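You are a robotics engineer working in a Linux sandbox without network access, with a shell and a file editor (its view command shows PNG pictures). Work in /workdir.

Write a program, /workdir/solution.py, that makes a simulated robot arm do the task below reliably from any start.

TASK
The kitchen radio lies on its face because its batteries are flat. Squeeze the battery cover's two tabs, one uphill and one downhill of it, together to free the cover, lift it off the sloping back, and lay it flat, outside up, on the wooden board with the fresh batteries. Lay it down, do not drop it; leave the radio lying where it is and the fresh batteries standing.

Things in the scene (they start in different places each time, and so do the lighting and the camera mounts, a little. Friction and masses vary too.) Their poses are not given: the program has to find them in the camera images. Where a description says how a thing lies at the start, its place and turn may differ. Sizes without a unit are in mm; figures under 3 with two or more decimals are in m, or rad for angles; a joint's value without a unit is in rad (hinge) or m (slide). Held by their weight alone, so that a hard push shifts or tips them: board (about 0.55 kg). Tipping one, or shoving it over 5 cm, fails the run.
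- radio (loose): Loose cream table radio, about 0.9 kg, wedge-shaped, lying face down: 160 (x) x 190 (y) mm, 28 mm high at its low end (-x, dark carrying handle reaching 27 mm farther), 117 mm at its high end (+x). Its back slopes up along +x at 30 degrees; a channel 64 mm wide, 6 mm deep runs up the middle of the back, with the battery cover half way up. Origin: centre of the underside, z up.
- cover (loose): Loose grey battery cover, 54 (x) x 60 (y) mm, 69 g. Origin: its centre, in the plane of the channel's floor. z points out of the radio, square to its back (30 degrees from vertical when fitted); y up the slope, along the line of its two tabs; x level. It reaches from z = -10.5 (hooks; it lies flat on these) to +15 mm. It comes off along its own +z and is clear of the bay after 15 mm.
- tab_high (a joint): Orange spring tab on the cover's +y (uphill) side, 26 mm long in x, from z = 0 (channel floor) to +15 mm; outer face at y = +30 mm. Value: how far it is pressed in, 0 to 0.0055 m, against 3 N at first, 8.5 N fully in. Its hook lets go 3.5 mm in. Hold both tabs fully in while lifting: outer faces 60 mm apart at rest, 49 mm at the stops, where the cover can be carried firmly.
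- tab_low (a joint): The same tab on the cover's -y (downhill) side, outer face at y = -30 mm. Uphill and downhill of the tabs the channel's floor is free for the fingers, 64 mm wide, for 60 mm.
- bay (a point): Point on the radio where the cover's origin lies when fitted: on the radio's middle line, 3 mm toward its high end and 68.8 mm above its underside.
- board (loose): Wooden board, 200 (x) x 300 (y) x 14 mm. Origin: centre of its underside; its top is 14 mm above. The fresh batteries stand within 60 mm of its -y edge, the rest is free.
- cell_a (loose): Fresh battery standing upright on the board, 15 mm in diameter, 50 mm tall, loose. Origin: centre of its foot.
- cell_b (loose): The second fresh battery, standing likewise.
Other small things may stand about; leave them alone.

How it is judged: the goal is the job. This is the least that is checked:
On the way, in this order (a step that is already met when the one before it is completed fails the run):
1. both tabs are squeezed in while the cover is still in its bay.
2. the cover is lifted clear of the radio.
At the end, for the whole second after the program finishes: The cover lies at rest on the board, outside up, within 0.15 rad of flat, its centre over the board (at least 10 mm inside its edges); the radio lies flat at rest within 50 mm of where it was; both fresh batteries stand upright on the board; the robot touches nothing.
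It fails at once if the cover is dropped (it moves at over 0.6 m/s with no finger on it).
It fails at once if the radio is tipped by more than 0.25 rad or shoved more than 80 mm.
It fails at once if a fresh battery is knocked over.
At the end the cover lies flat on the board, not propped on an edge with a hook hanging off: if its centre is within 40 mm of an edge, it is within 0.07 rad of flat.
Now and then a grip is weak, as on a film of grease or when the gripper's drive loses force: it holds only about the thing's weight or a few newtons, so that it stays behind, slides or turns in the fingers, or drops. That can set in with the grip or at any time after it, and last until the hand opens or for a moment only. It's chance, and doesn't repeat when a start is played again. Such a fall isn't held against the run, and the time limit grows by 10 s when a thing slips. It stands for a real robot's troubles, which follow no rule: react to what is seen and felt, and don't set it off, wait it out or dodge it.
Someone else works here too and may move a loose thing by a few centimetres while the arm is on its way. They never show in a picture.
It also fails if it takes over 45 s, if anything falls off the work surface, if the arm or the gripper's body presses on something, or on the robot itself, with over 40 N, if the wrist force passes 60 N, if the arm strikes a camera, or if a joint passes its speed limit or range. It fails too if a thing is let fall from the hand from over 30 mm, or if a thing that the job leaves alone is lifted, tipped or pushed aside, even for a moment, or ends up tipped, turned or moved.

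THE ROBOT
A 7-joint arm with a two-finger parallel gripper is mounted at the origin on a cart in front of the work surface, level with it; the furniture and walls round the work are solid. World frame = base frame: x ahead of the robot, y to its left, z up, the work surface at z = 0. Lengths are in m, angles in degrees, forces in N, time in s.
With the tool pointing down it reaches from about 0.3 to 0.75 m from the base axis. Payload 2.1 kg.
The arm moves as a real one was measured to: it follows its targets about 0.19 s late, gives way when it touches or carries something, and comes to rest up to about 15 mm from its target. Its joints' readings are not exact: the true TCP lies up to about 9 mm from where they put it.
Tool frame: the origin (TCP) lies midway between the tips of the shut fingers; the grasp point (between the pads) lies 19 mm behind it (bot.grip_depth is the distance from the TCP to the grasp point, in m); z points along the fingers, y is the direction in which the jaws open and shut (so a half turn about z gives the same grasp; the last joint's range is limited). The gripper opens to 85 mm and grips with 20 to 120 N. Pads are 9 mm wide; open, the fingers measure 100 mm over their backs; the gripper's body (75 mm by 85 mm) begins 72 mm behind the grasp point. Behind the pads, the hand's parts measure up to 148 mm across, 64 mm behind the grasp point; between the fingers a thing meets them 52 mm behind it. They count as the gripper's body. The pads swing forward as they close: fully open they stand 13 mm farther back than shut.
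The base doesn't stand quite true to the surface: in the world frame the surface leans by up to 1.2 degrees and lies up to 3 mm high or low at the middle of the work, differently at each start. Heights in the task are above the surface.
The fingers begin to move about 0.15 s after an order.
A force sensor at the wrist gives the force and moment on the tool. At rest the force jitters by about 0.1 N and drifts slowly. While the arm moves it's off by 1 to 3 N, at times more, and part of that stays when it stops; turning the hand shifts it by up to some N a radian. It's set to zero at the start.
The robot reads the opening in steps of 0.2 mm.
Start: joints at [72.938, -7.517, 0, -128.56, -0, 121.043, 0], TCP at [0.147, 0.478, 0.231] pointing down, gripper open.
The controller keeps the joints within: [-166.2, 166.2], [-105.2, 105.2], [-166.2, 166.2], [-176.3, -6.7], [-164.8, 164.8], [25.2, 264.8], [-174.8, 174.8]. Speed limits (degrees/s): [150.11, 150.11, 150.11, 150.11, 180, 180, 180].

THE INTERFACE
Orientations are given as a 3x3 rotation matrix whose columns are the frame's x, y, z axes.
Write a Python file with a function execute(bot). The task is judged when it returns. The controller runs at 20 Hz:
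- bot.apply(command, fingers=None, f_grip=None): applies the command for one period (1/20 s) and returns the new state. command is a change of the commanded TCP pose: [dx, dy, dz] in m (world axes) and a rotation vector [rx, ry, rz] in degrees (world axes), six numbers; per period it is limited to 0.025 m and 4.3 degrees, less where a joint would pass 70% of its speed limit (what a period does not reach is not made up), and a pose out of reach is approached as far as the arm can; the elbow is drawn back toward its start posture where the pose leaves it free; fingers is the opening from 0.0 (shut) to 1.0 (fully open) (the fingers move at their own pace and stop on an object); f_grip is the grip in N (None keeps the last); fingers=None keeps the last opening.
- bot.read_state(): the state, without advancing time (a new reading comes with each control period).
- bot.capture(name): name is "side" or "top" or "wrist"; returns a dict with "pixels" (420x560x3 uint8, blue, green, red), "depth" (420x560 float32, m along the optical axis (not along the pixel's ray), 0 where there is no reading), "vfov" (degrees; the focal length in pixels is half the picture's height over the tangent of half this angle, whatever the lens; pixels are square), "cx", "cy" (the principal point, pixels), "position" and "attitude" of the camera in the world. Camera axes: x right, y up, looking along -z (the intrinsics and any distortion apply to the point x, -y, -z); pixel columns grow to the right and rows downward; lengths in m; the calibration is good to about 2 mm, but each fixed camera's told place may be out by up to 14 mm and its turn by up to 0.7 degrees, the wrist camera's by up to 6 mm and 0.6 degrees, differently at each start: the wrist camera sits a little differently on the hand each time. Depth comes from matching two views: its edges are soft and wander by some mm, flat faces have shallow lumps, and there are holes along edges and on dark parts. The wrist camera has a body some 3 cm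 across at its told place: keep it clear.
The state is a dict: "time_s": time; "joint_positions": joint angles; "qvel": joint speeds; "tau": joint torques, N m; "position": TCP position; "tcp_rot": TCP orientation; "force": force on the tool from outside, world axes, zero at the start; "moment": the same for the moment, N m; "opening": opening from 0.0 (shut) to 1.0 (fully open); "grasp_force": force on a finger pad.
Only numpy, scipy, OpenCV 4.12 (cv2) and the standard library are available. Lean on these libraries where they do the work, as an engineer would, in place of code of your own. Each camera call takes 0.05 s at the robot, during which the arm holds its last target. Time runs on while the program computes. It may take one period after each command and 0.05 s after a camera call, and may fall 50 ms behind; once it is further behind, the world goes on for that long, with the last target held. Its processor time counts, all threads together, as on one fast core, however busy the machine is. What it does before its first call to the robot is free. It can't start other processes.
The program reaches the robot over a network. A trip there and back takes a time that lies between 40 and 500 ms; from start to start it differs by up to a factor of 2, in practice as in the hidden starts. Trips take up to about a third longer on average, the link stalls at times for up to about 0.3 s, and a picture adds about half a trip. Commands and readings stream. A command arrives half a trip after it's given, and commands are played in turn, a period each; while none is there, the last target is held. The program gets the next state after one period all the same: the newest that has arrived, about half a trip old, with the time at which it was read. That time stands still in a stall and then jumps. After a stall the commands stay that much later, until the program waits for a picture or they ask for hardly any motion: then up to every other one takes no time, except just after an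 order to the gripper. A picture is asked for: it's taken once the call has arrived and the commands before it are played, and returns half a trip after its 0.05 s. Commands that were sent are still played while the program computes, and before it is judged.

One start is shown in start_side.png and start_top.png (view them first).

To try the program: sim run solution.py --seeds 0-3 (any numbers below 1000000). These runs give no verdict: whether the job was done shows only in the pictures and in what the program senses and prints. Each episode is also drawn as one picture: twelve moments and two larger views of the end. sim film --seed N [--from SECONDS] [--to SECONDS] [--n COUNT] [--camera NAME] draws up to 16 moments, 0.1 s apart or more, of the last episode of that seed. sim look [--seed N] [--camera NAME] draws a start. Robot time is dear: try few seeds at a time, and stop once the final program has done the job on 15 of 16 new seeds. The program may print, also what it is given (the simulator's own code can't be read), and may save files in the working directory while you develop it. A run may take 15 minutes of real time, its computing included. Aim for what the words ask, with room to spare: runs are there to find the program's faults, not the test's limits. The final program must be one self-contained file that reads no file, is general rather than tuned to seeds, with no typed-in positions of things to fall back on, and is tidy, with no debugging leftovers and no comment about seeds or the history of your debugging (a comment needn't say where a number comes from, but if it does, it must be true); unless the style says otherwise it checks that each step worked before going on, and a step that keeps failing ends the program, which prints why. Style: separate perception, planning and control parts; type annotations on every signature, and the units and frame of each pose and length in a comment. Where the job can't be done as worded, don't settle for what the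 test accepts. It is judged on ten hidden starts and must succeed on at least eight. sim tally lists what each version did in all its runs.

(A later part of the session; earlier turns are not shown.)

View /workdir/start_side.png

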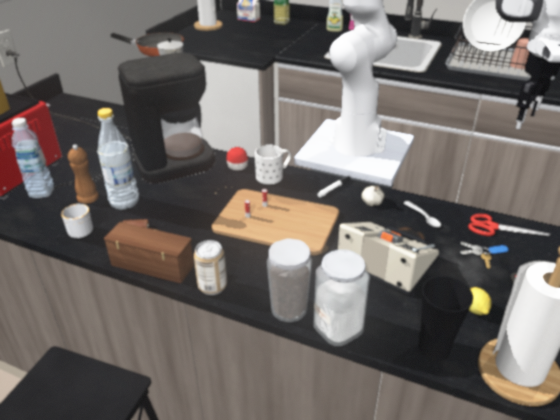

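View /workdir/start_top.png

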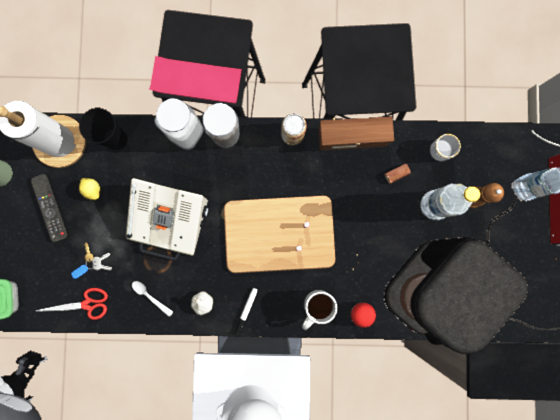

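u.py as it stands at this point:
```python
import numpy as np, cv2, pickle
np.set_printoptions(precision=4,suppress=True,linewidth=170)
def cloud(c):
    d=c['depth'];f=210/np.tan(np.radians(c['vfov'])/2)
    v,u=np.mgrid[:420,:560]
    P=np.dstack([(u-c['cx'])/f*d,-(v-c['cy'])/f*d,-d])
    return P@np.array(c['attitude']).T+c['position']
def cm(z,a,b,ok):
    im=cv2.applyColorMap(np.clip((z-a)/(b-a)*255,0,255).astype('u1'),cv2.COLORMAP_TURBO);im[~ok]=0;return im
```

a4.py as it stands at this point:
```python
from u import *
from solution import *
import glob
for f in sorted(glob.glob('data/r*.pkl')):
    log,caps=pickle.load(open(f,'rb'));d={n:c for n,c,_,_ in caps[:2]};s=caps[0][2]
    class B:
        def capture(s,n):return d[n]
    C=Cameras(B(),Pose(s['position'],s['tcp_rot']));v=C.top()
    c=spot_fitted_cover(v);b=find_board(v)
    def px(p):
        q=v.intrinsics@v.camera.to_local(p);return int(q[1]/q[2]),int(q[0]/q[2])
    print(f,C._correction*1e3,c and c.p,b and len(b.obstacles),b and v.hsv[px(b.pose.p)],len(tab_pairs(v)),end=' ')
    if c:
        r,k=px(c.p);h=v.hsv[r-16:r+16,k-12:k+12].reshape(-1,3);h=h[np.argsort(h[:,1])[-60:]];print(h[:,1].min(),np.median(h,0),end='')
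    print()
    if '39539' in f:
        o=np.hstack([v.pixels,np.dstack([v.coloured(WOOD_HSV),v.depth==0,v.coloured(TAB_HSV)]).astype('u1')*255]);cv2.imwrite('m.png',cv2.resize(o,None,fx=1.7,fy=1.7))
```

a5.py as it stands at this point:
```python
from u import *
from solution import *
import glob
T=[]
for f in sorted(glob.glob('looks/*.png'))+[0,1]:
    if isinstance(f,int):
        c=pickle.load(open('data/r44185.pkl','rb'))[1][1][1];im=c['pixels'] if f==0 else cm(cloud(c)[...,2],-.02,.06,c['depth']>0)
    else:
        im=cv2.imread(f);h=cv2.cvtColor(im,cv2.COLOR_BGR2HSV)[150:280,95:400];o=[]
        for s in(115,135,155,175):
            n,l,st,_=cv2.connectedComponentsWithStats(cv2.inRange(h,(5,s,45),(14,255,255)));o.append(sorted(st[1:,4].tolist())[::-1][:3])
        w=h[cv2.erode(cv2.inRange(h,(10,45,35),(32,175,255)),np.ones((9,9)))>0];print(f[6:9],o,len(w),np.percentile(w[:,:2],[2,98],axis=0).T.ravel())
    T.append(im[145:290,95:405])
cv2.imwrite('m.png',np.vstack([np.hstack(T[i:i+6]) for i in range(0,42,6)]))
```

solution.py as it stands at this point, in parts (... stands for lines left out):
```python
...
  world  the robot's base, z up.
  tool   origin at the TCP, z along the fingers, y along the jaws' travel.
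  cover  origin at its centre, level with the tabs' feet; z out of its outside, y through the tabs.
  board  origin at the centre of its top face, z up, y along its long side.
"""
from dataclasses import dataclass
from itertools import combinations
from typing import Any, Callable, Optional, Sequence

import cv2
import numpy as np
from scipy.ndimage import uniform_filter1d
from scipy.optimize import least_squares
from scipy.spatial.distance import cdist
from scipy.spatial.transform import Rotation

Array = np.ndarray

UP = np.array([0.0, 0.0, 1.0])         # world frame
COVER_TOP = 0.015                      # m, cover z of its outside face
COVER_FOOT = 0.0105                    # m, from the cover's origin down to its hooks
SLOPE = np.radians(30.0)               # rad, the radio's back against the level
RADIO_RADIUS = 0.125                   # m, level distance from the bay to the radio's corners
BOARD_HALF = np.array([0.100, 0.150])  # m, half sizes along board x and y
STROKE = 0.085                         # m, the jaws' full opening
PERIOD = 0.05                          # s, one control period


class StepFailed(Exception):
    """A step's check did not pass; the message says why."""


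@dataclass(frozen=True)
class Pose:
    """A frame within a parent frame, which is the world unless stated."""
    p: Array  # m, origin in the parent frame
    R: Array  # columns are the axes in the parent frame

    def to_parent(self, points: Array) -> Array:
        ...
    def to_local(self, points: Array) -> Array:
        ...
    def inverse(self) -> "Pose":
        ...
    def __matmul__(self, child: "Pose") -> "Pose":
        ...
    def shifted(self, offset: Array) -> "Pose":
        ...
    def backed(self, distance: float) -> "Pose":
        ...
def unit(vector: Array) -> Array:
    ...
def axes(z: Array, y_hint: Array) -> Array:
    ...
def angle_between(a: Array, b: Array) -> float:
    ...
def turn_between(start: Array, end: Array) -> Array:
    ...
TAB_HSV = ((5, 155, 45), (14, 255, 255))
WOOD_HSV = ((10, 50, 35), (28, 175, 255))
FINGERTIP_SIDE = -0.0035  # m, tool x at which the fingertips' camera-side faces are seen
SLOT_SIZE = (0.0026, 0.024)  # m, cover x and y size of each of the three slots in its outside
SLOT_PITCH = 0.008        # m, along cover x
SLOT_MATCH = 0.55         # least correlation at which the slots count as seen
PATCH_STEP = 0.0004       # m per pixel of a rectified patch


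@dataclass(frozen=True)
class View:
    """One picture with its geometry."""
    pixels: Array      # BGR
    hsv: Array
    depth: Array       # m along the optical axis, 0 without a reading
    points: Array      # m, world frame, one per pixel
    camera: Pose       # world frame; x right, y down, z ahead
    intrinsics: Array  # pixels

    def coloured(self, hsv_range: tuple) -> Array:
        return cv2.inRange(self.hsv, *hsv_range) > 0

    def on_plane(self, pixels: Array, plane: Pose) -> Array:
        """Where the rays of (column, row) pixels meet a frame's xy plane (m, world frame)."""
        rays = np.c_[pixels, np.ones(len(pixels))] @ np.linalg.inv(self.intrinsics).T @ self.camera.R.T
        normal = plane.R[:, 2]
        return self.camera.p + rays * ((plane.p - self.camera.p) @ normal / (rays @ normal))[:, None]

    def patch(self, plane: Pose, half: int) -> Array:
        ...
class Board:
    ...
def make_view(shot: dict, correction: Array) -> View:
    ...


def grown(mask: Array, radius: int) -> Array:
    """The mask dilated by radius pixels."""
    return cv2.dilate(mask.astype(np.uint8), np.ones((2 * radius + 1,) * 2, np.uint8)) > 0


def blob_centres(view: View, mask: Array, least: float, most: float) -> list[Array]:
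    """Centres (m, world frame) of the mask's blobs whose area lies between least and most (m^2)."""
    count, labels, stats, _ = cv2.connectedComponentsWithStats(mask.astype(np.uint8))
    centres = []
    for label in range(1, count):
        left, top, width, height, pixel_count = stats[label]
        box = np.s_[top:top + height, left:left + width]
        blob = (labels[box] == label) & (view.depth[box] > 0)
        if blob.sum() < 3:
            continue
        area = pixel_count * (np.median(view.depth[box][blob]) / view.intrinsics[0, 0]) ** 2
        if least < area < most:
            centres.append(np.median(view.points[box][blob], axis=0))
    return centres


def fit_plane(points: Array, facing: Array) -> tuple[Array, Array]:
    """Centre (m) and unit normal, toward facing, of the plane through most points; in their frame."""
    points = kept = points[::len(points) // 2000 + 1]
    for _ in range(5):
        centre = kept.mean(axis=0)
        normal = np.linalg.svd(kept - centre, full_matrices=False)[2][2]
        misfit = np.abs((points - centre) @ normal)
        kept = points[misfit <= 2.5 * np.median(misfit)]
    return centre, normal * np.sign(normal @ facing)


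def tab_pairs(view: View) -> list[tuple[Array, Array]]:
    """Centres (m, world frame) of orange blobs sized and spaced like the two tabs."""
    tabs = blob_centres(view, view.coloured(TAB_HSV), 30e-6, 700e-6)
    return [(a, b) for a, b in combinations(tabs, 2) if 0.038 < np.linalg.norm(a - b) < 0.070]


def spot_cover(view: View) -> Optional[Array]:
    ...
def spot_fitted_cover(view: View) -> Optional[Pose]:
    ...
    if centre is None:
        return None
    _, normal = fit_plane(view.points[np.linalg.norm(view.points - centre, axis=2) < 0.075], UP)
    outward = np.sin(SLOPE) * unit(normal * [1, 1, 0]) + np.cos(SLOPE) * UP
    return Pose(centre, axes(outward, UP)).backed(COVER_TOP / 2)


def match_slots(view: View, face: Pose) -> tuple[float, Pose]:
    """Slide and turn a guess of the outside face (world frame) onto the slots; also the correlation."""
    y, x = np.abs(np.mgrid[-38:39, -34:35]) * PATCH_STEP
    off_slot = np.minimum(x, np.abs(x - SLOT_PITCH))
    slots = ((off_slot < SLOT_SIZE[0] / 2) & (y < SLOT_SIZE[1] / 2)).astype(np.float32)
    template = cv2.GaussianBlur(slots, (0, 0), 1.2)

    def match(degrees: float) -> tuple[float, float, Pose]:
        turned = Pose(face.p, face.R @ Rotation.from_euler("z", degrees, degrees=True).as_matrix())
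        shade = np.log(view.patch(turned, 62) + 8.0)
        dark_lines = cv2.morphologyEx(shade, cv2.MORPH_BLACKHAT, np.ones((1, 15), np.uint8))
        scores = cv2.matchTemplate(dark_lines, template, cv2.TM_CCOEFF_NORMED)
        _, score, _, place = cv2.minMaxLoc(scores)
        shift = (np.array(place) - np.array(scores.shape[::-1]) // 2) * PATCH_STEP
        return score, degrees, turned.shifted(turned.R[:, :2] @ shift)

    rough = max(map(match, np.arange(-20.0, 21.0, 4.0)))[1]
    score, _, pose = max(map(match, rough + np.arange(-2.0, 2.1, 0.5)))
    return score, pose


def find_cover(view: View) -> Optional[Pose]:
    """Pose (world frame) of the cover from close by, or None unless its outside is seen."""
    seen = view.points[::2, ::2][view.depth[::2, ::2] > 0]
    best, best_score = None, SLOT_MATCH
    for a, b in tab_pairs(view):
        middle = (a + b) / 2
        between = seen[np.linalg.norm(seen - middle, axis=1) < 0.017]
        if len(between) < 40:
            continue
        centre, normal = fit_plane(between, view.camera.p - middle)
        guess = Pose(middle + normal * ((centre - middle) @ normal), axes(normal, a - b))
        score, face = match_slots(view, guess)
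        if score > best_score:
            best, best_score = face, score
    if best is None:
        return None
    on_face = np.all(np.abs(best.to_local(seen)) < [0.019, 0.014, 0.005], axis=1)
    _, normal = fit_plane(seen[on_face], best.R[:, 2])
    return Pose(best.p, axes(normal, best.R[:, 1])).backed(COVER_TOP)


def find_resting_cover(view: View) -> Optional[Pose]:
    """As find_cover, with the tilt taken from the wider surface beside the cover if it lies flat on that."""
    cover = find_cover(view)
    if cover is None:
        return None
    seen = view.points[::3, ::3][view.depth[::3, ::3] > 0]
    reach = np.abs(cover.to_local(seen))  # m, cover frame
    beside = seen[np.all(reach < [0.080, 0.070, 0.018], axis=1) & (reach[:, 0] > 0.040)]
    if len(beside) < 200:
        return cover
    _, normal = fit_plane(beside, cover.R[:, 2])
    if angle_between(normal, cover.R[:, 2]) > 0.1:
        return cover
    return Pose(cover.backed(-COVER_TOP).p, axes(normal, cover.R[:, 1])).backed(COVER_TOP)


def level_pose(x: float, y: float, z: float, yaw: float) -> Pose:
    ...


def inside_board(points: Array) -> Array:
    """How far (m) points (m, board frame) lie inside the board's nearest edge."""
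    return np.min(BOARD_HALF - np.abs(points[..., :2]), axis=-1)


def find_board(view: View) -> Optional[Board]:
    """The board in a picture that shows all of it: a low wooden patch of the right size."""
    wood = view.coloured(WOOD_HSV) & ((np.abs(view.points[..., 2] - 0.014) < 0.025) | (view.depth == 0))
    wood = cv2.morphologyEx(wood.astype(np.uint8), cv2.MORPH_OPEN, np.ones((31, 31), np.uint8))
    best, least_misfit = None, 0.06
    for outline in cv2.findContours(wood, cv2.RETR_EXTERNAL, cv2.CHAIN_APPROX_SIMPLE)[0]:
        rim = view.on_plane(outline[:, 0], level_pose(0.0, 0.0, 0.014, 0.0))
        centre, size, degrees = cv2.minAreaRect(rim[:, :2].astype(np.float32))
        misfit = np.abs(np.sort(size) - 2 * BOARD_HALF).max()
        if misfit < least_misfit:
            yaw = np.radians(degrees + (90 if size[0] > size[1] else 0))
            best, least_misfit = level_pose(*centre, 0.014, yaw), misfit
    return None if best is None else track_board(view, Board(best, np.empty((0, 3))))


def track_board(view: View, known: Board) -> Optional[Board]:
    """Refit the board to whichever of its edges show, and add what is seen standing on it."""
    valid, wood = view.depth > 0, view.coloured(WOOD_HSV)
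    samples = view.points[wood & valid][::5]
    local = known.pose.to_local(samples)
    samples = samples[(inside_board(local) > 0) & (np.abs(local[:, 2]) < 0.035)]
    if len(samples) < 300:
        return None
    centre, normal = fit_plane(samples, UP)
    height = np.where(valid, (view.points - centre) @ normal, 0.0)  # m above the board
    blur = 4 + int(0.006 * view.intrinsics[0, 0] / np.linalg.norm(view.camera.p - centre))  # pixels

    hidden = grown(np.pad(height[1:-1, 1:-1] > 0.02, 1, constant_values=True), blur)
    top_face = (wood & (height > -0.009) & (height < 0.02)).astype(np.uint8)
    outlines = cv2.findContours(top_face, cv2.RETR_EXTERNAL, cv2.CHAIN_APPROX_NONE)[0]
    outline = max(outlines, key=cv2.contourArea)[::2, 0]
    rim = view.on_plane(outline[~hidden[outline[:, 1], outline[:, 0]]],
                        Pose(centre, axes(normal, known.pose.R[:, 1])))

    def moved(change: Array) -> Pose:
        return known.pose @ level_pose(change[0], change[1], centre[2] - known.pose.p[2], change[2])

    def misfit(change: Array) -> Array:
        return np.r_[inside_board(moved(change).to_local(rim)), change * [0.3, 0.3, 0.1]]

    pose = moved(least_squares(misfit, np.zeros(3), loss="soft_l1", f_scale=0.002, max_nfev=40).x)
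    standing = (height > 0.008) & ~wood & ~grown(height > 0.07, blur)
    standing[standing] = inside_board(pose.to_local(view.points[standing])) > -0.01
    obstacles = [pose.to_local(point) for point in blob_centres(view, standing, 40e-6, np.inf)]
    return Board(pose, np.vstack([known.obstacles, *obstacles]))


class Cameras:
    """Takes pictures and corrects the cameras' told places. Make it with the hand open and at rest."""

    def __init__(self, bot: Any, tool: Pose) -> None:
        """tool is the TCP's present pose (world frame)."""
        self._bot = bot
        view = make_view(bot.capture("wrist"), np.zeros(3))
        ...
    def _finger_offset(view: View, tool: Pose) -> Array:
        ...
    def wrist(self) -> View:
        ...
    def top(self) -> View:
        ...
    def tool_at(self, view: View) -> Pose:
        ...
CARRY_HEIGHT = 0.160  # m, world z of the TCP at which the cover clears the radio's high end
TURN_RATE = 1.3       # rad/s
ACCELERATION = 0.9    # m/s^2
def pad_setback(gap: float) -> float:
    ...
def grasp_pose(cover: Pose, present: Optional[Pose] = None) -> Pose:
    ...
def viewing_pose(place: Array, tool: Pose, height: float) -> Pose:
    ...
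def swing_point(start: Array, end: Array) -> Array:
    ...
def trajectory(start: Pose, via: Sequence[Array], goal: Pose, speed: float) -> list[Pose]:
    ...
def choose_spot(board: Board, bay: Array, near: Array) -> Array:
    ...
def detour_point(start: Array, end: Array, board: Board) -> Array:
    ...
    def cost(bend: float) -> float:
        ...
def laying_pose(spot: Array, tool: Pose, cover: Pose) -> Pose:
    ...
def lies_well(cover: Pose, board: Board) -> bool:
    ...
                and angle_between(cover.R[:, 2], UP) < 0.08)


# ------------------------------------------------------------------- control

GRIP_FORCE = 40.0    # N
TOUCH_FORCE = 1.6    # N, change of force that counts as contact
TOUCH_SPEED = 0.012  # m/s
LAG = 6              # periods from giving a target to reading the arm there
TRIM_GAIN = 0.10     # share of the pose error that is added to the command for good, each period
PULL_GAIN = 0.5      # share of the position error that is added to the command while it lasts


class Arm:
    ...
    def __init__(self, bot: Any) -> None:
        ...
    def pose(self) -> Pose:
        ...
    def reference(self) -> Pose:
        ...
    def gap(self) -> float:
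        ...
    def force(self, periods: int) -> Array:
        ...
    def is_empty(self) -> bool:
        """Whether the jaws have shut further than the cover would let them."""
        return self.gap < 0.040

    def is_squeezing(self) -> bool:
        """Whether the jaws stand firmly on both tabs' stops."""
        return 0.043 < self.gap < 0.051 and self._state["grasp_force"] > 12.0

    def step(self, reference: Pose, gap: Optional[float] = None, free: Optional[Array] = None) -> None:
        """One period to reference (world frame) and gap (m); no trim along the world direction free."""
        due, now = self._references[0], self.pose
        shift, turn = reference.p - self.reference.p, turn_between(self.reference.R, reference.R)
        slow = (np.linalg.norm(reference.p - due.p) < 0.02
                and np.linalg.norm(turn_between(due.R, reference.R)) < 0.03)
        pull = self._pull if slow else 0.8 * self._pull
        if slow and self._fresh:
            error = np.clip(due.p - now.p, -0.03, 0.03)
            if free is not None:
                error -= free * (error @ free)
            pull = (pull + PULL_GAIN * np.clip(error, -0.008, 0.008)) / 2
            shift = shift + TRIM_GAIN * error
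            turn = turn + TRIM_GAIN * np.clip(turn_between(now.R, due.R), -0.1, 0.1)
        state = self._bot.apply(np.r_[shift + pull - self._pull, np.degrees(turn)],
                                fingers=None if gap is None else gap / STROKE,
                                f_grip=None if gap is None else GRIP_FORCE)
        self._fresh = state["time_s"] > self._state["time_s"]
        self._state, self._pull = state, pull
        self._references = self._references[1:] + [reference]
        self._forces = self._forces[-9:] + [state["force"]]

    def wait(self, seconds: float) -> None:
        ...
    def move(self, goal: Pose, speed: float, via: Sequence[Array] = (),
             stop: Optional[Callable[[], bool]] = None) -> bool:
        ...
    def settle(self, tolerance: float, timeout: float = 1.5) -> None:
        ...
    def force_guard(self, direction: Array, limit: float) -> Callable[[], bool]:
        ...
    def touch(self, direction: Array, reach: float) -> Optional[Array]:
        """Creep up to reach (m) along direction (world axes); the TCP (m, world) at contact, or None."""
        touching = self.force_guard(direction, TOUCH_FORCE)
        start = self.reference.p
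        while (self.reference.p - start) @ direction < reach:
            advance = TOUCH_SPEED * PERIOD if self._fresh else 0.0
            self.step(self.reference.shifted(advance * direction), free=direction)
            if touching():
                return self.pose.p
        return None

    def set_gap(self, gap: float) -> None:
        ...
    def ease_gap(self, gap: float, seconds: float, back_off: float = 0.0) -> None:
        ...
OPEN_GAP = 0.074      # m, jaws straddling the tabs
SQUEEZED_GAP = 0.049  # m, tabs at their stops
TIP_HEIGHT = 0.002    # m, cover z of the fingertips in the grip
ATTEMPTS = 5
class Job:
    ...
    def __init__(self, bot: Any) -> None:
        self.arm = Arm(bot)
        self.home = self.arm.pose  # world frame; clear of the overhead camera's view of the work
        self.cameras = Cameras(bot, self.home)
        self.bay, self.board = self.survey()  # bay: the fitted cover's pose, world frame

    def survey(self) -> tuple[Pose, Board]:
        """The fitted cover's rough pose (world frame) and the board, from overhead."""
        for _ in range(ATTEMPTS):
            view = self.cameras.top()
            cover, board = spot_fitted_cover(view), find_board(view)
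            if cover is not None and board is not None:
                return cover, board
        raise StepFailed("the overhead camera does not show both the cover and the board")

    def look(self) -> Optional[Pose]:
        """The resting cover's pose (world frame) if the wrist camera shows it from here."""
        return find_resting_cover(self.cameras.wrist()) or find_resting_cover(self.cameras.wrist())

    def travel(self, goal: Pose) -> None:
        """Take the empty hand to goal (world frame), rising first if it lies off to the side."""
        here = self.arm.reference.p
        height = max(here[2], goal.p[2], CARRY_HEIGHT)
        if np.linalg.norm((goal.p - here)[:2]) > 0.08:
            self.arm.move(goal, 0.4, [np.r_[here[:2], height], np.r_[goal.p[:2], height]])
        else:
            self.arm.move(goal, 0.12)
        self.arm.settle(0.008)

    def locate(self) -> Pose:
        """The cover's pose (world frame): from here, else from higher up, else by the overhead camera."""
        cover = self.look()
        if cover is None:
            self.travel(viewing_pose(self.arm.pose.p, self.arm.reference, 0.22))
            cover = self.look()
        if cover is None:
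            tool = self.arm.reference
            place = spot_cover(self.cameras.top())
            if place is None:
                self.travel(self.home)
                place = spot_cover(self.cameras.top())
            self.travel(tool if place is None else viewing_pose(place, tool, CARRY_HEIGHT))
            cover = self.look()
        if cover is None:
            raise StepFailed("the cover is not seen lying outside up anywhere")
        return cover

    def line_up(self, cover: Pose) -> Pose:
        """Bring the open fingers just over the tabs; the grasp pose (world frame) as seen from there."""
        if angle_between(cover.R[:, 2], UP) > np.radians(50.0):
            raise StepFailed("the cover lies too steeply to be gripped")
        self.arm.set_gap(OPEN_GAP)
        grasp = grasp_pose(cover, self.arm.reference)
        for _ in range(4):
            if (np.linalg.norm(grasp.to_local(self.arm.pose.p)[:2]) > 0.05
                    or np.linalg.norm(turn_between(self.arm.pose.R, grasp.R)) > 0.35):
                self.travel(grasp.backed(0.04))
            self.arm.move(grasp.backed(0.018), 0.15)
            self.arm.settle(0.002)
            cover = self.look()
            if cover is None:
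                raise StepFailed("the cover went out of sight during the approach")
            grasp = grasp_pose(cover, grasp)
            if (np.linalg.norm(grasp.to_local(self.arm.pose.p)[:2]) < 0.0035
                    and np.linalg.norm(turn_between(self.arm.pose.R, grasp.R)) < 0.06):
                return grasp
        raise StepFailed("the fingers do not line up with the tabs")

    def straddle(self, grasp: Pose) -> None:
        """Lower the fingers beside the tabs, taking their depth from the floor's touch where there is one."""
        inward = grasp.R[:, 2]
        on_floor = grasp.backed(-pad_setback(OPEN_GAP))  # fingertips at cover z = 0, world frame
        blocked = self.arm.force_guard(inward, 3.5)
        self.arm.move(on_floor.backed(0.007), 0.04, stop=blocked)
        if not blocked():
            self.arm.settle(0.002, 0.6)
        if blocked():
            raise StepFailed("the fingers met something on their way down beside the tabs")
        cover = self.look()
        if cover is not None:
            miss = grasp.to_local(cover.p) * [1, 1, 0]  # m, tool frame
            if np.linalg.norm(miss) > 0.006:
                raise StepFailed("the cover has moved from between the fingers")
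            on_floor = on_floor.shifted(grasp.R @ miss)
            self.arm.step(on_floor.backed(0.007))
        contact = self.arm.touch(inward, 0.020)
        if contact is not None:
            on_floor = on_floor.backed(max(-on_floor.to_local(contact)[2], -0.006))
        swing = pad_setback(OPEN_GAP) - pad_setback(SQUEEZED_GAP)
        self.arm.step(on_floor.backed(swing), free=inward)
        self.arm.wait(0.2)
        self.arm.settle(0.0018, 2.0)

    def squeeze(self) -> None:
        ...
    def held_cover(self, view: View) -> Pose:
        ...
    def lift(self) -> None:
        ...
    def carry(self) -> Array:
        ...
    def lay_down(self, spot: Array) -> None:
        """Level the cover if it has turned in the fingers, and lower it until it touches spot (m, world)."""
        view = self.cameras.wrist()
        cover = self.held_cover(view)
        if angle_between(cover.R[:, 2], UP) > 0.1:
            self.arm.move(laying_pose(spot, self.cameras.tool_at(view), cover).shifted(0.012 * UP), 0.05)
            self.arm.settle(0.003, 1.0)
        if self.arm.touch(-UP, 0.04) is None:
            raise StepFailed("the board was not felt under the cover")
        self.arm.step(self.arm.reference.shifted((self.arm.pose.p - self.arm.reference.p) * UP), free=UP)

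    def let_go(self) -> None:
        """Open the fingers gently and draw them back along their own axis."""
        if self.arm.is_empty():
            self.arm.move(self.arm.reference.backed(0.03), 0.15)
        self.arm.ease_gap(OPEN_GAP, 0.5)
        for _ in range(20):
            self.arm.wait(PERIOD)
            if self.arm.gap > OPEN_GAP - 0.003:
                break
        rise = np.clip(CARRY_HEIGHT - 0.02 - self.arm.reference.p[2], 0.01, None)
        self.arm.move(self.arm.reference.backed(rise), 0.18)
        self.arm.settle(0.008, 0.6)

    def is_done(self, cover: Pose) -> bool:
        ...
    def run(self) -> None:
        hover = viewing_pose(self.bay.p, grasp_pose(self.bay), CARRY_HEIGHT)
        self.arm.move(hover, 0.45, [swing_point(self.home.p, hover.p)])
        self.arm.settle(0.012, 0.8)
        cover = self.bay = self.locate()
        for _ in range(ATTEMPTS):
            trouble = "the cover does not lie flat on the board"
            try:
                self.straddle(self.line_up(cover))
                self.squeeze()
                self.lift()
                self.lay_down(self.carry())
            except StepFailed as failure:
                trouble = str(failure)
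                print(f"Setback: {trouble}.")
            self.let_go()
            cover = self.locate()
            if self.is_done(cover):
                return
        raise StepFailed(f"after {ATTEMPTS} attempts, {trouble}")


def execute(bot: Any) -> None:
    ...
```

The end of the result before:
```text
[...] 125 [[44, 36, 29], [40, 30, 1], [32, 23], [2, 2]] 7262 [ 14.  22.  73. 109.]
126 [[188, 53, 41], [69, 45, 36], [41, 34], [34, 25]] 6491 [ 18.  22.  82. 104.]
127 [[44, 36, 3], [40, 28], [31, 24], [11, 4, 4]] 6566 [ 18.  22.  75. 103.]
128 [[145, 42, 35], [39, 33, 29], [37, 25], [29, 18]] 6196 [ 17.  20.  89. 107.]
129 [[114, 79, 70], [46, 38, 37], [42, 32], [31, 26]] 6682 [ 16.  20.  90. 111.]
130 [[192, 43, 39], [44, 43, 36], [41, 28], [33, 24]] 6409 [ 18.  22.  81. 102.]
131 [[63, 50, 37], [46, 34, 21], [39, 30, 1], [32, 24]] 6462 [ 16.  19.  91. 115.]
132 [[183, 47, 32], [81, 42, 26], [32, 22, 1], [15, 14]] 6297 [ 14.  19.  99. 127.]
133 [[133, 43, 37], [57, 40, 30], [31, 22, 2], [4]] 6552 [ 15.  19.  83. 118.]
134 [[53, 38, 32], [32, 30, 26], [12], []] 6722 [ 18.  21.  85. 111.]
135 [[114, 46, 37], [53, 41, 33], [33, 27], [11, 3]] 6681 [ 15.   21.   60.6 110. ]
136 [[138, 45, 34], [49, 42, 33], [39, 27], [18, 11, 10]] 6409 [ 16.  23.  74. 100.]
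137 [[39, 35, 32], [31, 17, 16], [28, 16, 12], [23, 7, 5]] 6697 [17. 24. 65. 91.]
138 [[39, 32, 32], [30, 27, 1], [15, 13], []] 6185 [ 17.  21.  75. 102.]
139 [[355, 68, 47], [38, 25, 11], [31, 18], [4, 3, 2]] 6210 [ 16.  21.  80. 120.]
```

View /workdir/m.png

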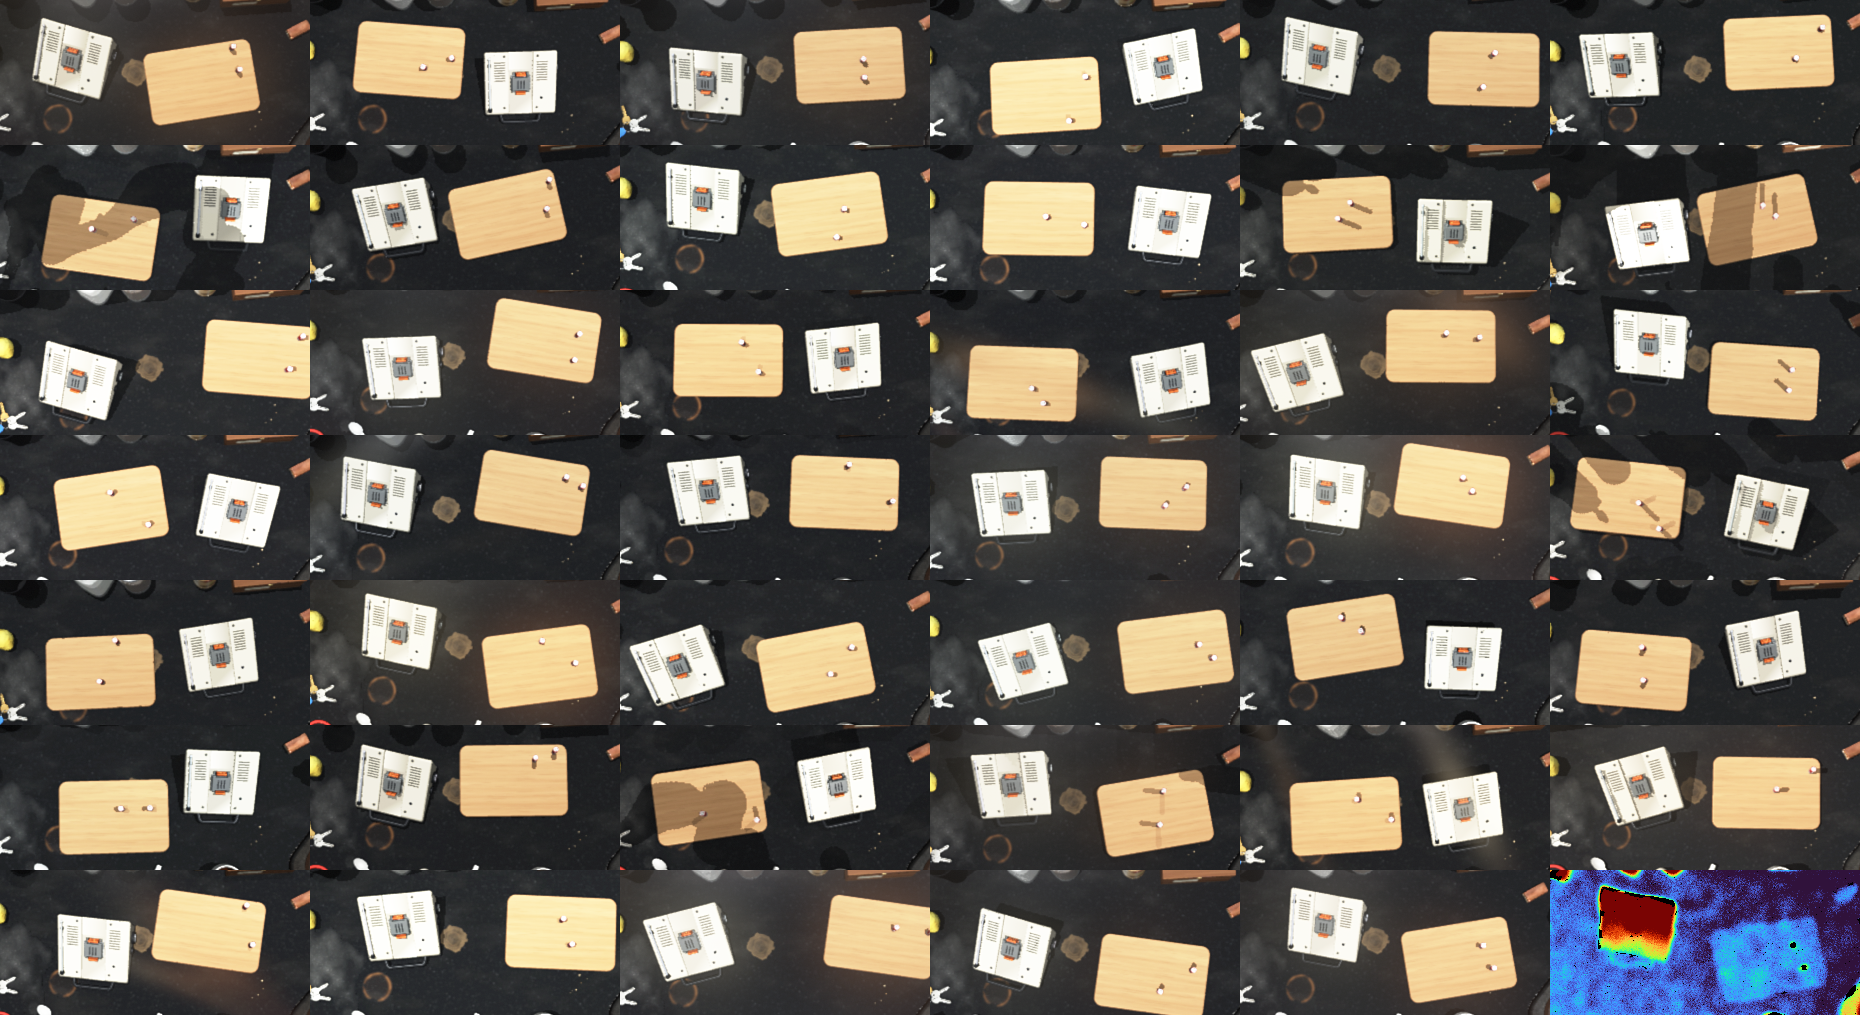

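```bash
cd /workdir; python3 - <<'E'
s=open('solution.py').read()
def rep(a,b):
    global s
    assert s.count(a)==1,a
    s=s.replace(a,b)
def cut(a,b,new):
    global s
    i=s.index(a);j=s.index(b,i);s=s[:i]+new+s[j:]
rep("Callable, Optional","Callable, Iterator, Optional")
cut('TAB_HSV =','@dataclass','''TAB_SATURATIONS = (155, 130, 180, 105)  # thresholds tried in turn, since haze pales the orange
FINGERTIP_SIDE = -0.0035                # m, tool x at which the fingertips' camera-side faces are seen
SLOT_SIZE = (0.0026, 0.024)             # m, cover x and y size of each of the three slots in its outside
SLOT_PITCH = 0.008                      # m, along cover x
SLOT_MATCH = 0.7                        # least correlation at which the slots count as seen
PATCH_STEP = 0.0004                     # m per pixel of a rectified patch


''')
cut('    def coloured','    def on_plane','')
cut('def blob_centres','def fit_plane','''def blob_centres(view: View, mask: Array, least: float, most: float) -> list[Array]:
    """Centres (m, world frame) of the mask's blobs whose area lies between least and most (m^2)."""
    count, labels, stats, _ = cv2.connectedComponentsWithStats(mask.astype(np.uint8))
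    centres = []
    for label in 1 + np.flatnonzero(stats[1:count, cv2.CC_STAT_AREA] >= 5):
        left, top, width, height, pixel_count = stats[label]
        box = np.s_[top:top + height, left:left + width]
        blob = (labels[box] == label) & (view.depth[box] > 0)
        if not blob.any():
            continue
        area = pixel_count * (np.median(view.depth[box][blob]) / view.intrinsics[0, 0]) ** 2
        if least < area < most:
            centres.append(np.median(view.points[box][blob], axis=0))
    return centres


''')
cut('def tab_pairs','def match_slots','''def tab_pairs(view: View) -> Iterator[tuple[Array, Array]]:
    """Centres (m, world frame) of orange blobs sized and spaced like the two tabs."""
    for saturation in TAB_SATURATIONS:
        orange = cv2.inRange(view.hsv, (5, saturation, 40), (14, 255, 255))
        for a, b in combinations(blob_centres(view, orange, 40e-6, 700e-6), 2):
            if 0.038 < np.linalg.norm(a - b) < 0.070:
                yield a, b


def spot_covers(view: View) -> Iterator[Array]:
    """Places (m, world frame) that look like the cover from afar: two tabs with plain grey between."""
    for a, b in tab_pairs(view):
        middle = (a + b) / 2
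        pixel = view.intrinsics @ view.camera.to_local(middle)
        between = cv2.getRectSubPix(view.hsv, (7, 7), tuple(pixel[:2] / pixel[2]))
        if np.median(between[..., 1]) < 50 and -0.02 < middle[2] < 0.15:
            yield middle


def spot_fitted_cover(view: View) -> Optional[Pose]:
    """Rough pose (world frame) of the cover on the radio's back, turned as that slope is."""
    for centre in spot_covers(view):
        around = view.points[np.linalg.norm(view.points - centre, axis=2) < 0.075]
        _, normal = fit_plane(around, UP)
        if abs(angle_between(normal, UP) - SLOPE) < 0.15 and np.std(around @ normal) < 0.008:
            outward = np.sin(SLOPE) * unit(normal * [1, 1, 0]) + np.cos(SLOPE) * UP
            return Pose(centre, axes(outward, UP)).backed(COVER_TOP / 2)
    return None


''')
cut('def find_cover','def find_resting_cover','''def find_cover(view: View) -> Optional[Pose]:
    """Pose (world frame) of the cover from close by, or None unless its outside is seen."""
    seen = view.points[::2, ::2][view.depth[::2, ::2] > 0]
    for a, b in tab_pairs(view):
        middle = (a + b) / 2
        between = seen[np.linalg.norm(seen - middle, axis=1) < 0.017]
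        if len(between) < 40:
            continue
        centre, normal = fit_plane(between, view.camera.p - middle)
        guess = Pose(middle + normal * ((centre - middle) @ normal), axes(normal, a - b))
        score, face = match_slots(view, guess)
        on_face = seen[np.all(np.abs(face.to_local(seen)) < [0.019, 0.014, 0.005], axis=1)]
        if score > SLOT_MATCH and len(on_face) >= 40:
            _, normal = fit_plane(on_face, normal)
            return Pose(face.p, axes(normal, face.R[:, 1])).backed(COVER_TOP)
    return None


''')
cut('def find_board','    best, least_misfit','''def wood_mask(view: View) -> Array:
    """Pixels of wood's hue whose colour is stronger than a stain's or the haze's."""
    hued = cv2.inRange(view.hsv, (11, 40, 30), (32, 175, 255)) > 0
    chroma = cv2.subtract(view.pixels[..., 2], view.pixels[..., 0])
    return hued & (chroma > 0.38 * np.percentile(chroma * hued, 98.5))


def find_board(view: View) -> Optional[Board]:
    """The board in a picture that shows all of it: a low wooden patch of the right size."""
    low = (np.abs(view.points[..., 2] - BOARD_TOP) < 0.03) | (view.depth == 0)
    wood = cv2.morphologyEx(binary_fill_holes(wood_mask(view) & low).astype(np.uint8), cv2.MORPH_OPEN,
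                            cv2.getStructuringElement(cv2.MORPH_ELLIPSE, (31, 31)))
''')
rep("import uniform_filter1d","import binary_fill_holes, uniform_filter1d")
rep("level_pose(0.0, 0.0, 0.014, 0.0)","level_pose(0.0, 0.0, BOARD_TOP, 0.0)");rep("*centre, 0.014,","*centre, BOARD_TOP,")
rep("STROKE = 0.085","BOARD_TOP = 0.014                      # m above the work surface\nSTROKE = 0.085")
rep("view.depth > 0, view.coloured(WOOD_HSV)","view.depth > 0, wood_mask(view)")
cut("    hidden = grown(","    def moved",'''    hidden = grown(np.pad(height[1:-1, 1:-1] > 0.02, 1, constant_values=True), blur)
    by_a_drop = grown(height < -0.007, blur) & ~hidden
    top_face = (wood & (height > -0.011) & (height < 0.02)).astype(np.uint8)
    outlines = cv2.findContours(top_face, cv2.RETR_EXTERNAL, cv2.CHAIN_APPROX_NONE)[0]
    outline = max(outlines, key=cv2.contourArea)[::2, 0]
    rim = view.on_plane(outline[by_a_drop[outline[:, 1], outline[:, 0]]],
                        Pose(centre, axes(normal, known.pose.R[:, 1])))

''')
cut("    standing = (height","class Cameras",'''    standing = ((height > 0.008) | ~valid) & ~wood & ~grown(height > 0.07, 2 * blur)
    standing = cv2.morphologyEx(standing.astype(np.uint8), cv2.MORPH_OPEN, np.ones((3, 3), np.uint8))
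    things = pose.to_local(np.reshape(blob_centres(view, grown(standing, 1), 100e-6, np.inf), (-1, 3)))
    return Board(pose, np.vstack([known.obstacles, things[inside_board(things) > -0.005]]))


''')
# control: no trim along the motion
rep('''    def step(self, reference: Pose, gap: Optional[float] = None, free: Optional[Array] = None) -> None:
        """One period to reference (world frame) and gap (m); no trim along the world direction free."""''','''    def step(self, reference: Pose, gap: Optional[float] = None) -> None:
        """One period toward reference (world frame) and gap (m).

        The lag is not known exactly, so errors are trimmed only in slow motion, and only across it.
        """''')
rep('''        slow = (np.linalg.norm(reference.p - due.p) < 0.02
                and np.linalg.norm(turn_between(due.R, reference.R)) < 0.03)
''','''        motion = reference.p - due.p
        slow = np.linalg.norm(motion) < 0.02 and np.linalg.norm(turn_between(due.R, reference.R)) < 0.03
''')
rep('''            if free is not None:
                error -= free * (error @ free)
''','''            if np.linalg.norm(motion) > 0.0002:
                error -= unit(motion) * (error @ unit(motion))
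''')
rep("advance * direction), free=direction)","advance * direction))");rep(" * UP), free=UP)"," * UP))")
rep("LAG = 6 ","LAG = 7 ")
# job
rep("# bay: the fitted cover's pose, world frame\n","# bay: the fitted cover's pose, world frame\n")
cut("    def locate","    def line_up",'''    def locate(self, near: Array) -> Pose:
        """The cover's pose (world frame): from here, else from over near (m, world), else from overhead."""
        cover = self.look()
        if cover is None:
            self.travel(viewing_pose(near, self.arm.reference, 0.22))
            cover = self.look()
        if cover is None:
            self.travel(self.home)
            place = min(spot_covers(self.cameras.top()), key=lambda p: np.linalg.norm(p - near), default=None)
            if place is not None and np.linalg.norm(place - near) < 0.35:
                self.approach(Pose(place, axes(UP, np.cross(UP, place))))
                cover = self.look()
        if cover is None:
            raise StepFailed("the cover is not seen lying outside up anywhere")
        return cover

''')
rep('''    def travel(self''','''    def approach(self, cover: Pose) -> None:
        """Swing from home to above the cover (world frame), pointing down so that the elbow stays upright."""
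        hover = viewing_pose(cover.p, grasp_pose(cover), CARRY_HEIGHT)
        self.arm.move(hover, 0.45, [swing_point(self.home.p, hover.p)])
        self.arm.settle(0.012, 0.8)

    def travel(self''')
rep('''            self.arm.move(goal, 0.4, [np.r_[here[:2], height], np.r_[goal.p[:2], height]])
        else:
            self.arm.move(goal, 0.12)
        self.arm.settle(0.008)
''','''            self.arm.move(Pose(np.r_[goal.p[:2], height], goal.R), 0.35, [np.r_[here[:2], height]])
        if not self.arm.move(goal, 0.12, stop=self.arm.force_guard(-UP, BUMP_FORCE)):
            raise StepFailed("the hand met something on its way")
        self.arm.settle(0.008, 1.0)
''')
rep('''            self.arm.move(grasp.backed(0.018), 0.15)
''','''            self.travel(grasp.backed(0.018))
''')
rep("TOUCH_SPEED =","BUMP_FORCE = 8.0     # N, change of force that counts as a collision in free motion\nTOUCH_SPEED =")
cut("        blocked = self.arm.force_guard(inward","        swing = pad_setback",'''        blocked = self.arm.force_guard(inward, 2.5)
        self.arm.move(on_floor.backed(0.008), 0.04, stop=blocked)
        self.arm.settle(0.003, 0.5)
        cover = self.look()
        if cover is not None:
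            miss = grasp.to_local(cover.p) * [1, 1, 0]  # m, tool frame
            if np.linalg.norm(miss) > 0.006:
                raise StepFailed("the cover has moved from between the fingers")
            on_floor = on_floor.shifted(grasp.R @ miss)
        contact = self.arm.pose.p if blocked() else self.arm.touch(inward, 0.016)
        if contact is not None:
            early = -on_floor.to_local(contact)[2]
            if early > 0.009:
                raise StepFailed("the fingers met something on their way down beside the tabs")
            on_floor = on_floor.backed(early)
''')
rep("on_floor.backed(swing), free=inward)","on_floor.backed(swing))")
cut("        rise = np.clip","        self.arm.settle(0.008, 0.6)","        self.arm.move(self.arm.reference.backed(0.06), 0.15)\n")
rep("self.arm.reference.backed(0.03), 0.15","self.arm.reference.backed(0.015), 0.15")
cut("        hover = viewing_pose(self.bay.p","        for _ in range(ATTEMPTS):\n            trouble","        self.approach(self.bay)\n        cover = self.bay = self.locate(self.bay.p)\n")
rep('''            self.let_go()
            cover = self.locate()
''','''            last_place = self.arm.pose.p
            self.let_go()
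            cover = self.locate(last_place)
''')
open('solution.py','w').write(s)
E
cat > a6.py <<'E'
from u import *
from solution import *
import glob,solution
ms=solution.match_slots;S=[]
def m(v,f):
    r=ms(v,f);S.append(round(r[0],2));return r
solution.match_slots=m
T=[]
def draw(v,b):
    im=v.pixels.copy()
    def px(p):
        q=v.intrinsics@v.camera.to_local(b.pose.to_parent(np.array(p)));return int(q[0]/q[2]),int(q[1]/q[2])
    cv2.polylines(im,[np.array([px([x*.1,y*.15,0]) for x,y in((1,1),(1,-1),(-1,-1),(-1,1))])],True,(0,255,0),2)
    for o in b.obstacles:cv2.circle(im,px(o),6,(255,0,0),2)
    T.append(cv2.resize(im,None,fx=.55,fy=.55,interpolation=3))
for f in sorted(glob.glob('data/r*.pkl')):
    log,caps=pickle.load(open(f,'rb'));d={n:c for n,c,_,_ in caps[:2]};s=caps[0][2]
    class B:
        def capture(s,n):return d[n]
    C=Cameras(B(),Pose(s['position'],s['tcp_rot']));v=C.top()
    c=spot_fitted_cover(v);b=find_board(v);N=[len(b.obstacles)];S.clear();prev=0;nc=len(list(spot_covers(v)))
    for n,k,_,_ in caps[2:]:
        d[n]=k
        if n=='top':
            v=C.top();b=track_board(v,b);N.append(len(b.obstacles));vt,bt=v,b
        else:
            v=C.wrist();find_cover(v)
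            if prev=='top' and n=='wrist':draw(vt,bt);b=track_board(v,b);N.append(len(b.obstacles));draw(v,b)
        prev=n
    print(f,c.p,nc,N,S)
while len(T)%6:T.append(T[0]*0)
cv2.imwrite('m.png',np.vstack([np.hstack(T[i:i+6]) for i in range(0,len(T),6)]))
# colour-only check with a flat synthetic depth
k=dict(caps[0][1]);k['depth']=np.ones((420,560),'f4');k['depth']=((.014-k['position'][2])/(cloud(k)[...,2]-k['position'][2])).astype('f4');k['depth'][:135]=2;k['depth'][320:]=2
o=[]
for f in sorted(glob.glob('looks/*.png')):
    k['pixels']=cv2.imread(f);v=make_view(k,np.zeros(3));o.append((len(list(spot_covers(v))),find_board(v) is not None,int(wood_mask(v)[150:285,120:415].sum())))
print(o)
E
python3 a6.py
```

View /workdir/m.png

```text
data/r10805.pkl [ 0.509  -0.1579  0.063 ] 7 [2, 4, 5] [0.99, 0.98, 0.95, 0.98, 0.98, 0.97, 0.98, 0.99, 0.99]
data/r39146.pkl [ 0.5204 -0.1799  0.0666] 7 [2, 4, 6] [0.98, 0.99, 0.98, 0.96, 0.96, 1.0, 0.99, 0.99, 0.99]
data/r39539.pkl [0.4862 0.2138 0.0654] 6 [2, 4, 6, 8, 10] []
data/r40853.pkl [ 0.4992 -0.187   0.0673] 5 [2, 4, 6] [0.93, 0.99, 0.98, 0.96, 1.0, 0.99, 0.99, 0.99]
data/r41003.pkl [ 0.4947 -0.1793  0.0575] 8 [2, 4, 6] [0.99, 0.98, 0.96, 0.98, 0.99, 0.98, 0.96, 0.97]
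data/r41520.pkl [ 0.5201 -0.1426  0.0617] 8 [2, 4, 5] [0.98, 0.97, 0.92, 0.95, 0.92, 0.99, 0.99, 0.97, 0.98]
data/r41707.pkl [0.5259 0.1958 0.0703] 8 [2, 5, 6] [0.99, 0.99, 0.99, 0.99, 0.98, 0.98, 1.0, 0.98, 0.99]
data/r41794.pkl [0.5254 0.2533 0.065 ] 6 [2, 4, 4] [0.98, 0.96, 0.99, 0.94, 0.92, 0.97, 0.99, 0.94, 0.95]
data/r43102.pkl [ 0.5653 -0.1301  0.0679] 5 [2, 4, 5] [0.96, 0.96, 0.96, 0.99, 0.97, 1.0, 0.99, 0.94, 0.92]
data/r43381.pkl [0.5395 0.1945 0.0601] 4 [2, 4, 5] [0.99, 0.98, 0.98, 0.99, 0.99, 1.0, 0.99, 0.98, 0.97]
data/r44185.pkl [0.5811 0.1945 0.0626] 5 [2, 4, 4] [0.99, 0.98, 0.98, 0.95, 0.95, 0.98, 0.95, 0.98, 0.99]
data/r44864.pkl [0.571 0.22  0.063] 7 [3, 5, 6] [0.99, 0.99, 0.97, 0.99, 0.98, 1.0, 0.98, 0.98, 0.99]
data/r45149.pkl [ 0.509  -0.1578  0.0626] 7 [2, 4] [0.99, 0.99, 0.98, 0.96, 0.95, 0.95, 0.95]
[(4, True, 8428), (8, True, 7900), (4, True, 8255), (5, True, 8235), (6, True, 8462), (7, True, 8360), (5, True, 8515), (7, True, 8057), (6, True, 8622), (6, True, 8576), (7, True, 8137), (6, True, 8303), (6, True, 8499), (4, True, 8083), (11, True, 8069), (4, True, 8226), (5, True, 8652), (5, True, 8167), (5, True, 8034), (5, True, 8193), (8, True, 8145), (4, True, 7959), (5, True, 8844), (7, True, 8105), (5, True, 8065), (6, True, 8804), (5, True, 8475), (3, True, 8436), (6, True, 8145), (8, True, 8457), (5, True, 8202), (8, True, 7948), (4, True, 8046), (6, True, 8195), (3, True, 8286), (5, True, 8110), (7, True, 8248), (7, True, 8725), (4, True, 8494), (3, True, 8434)]
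```

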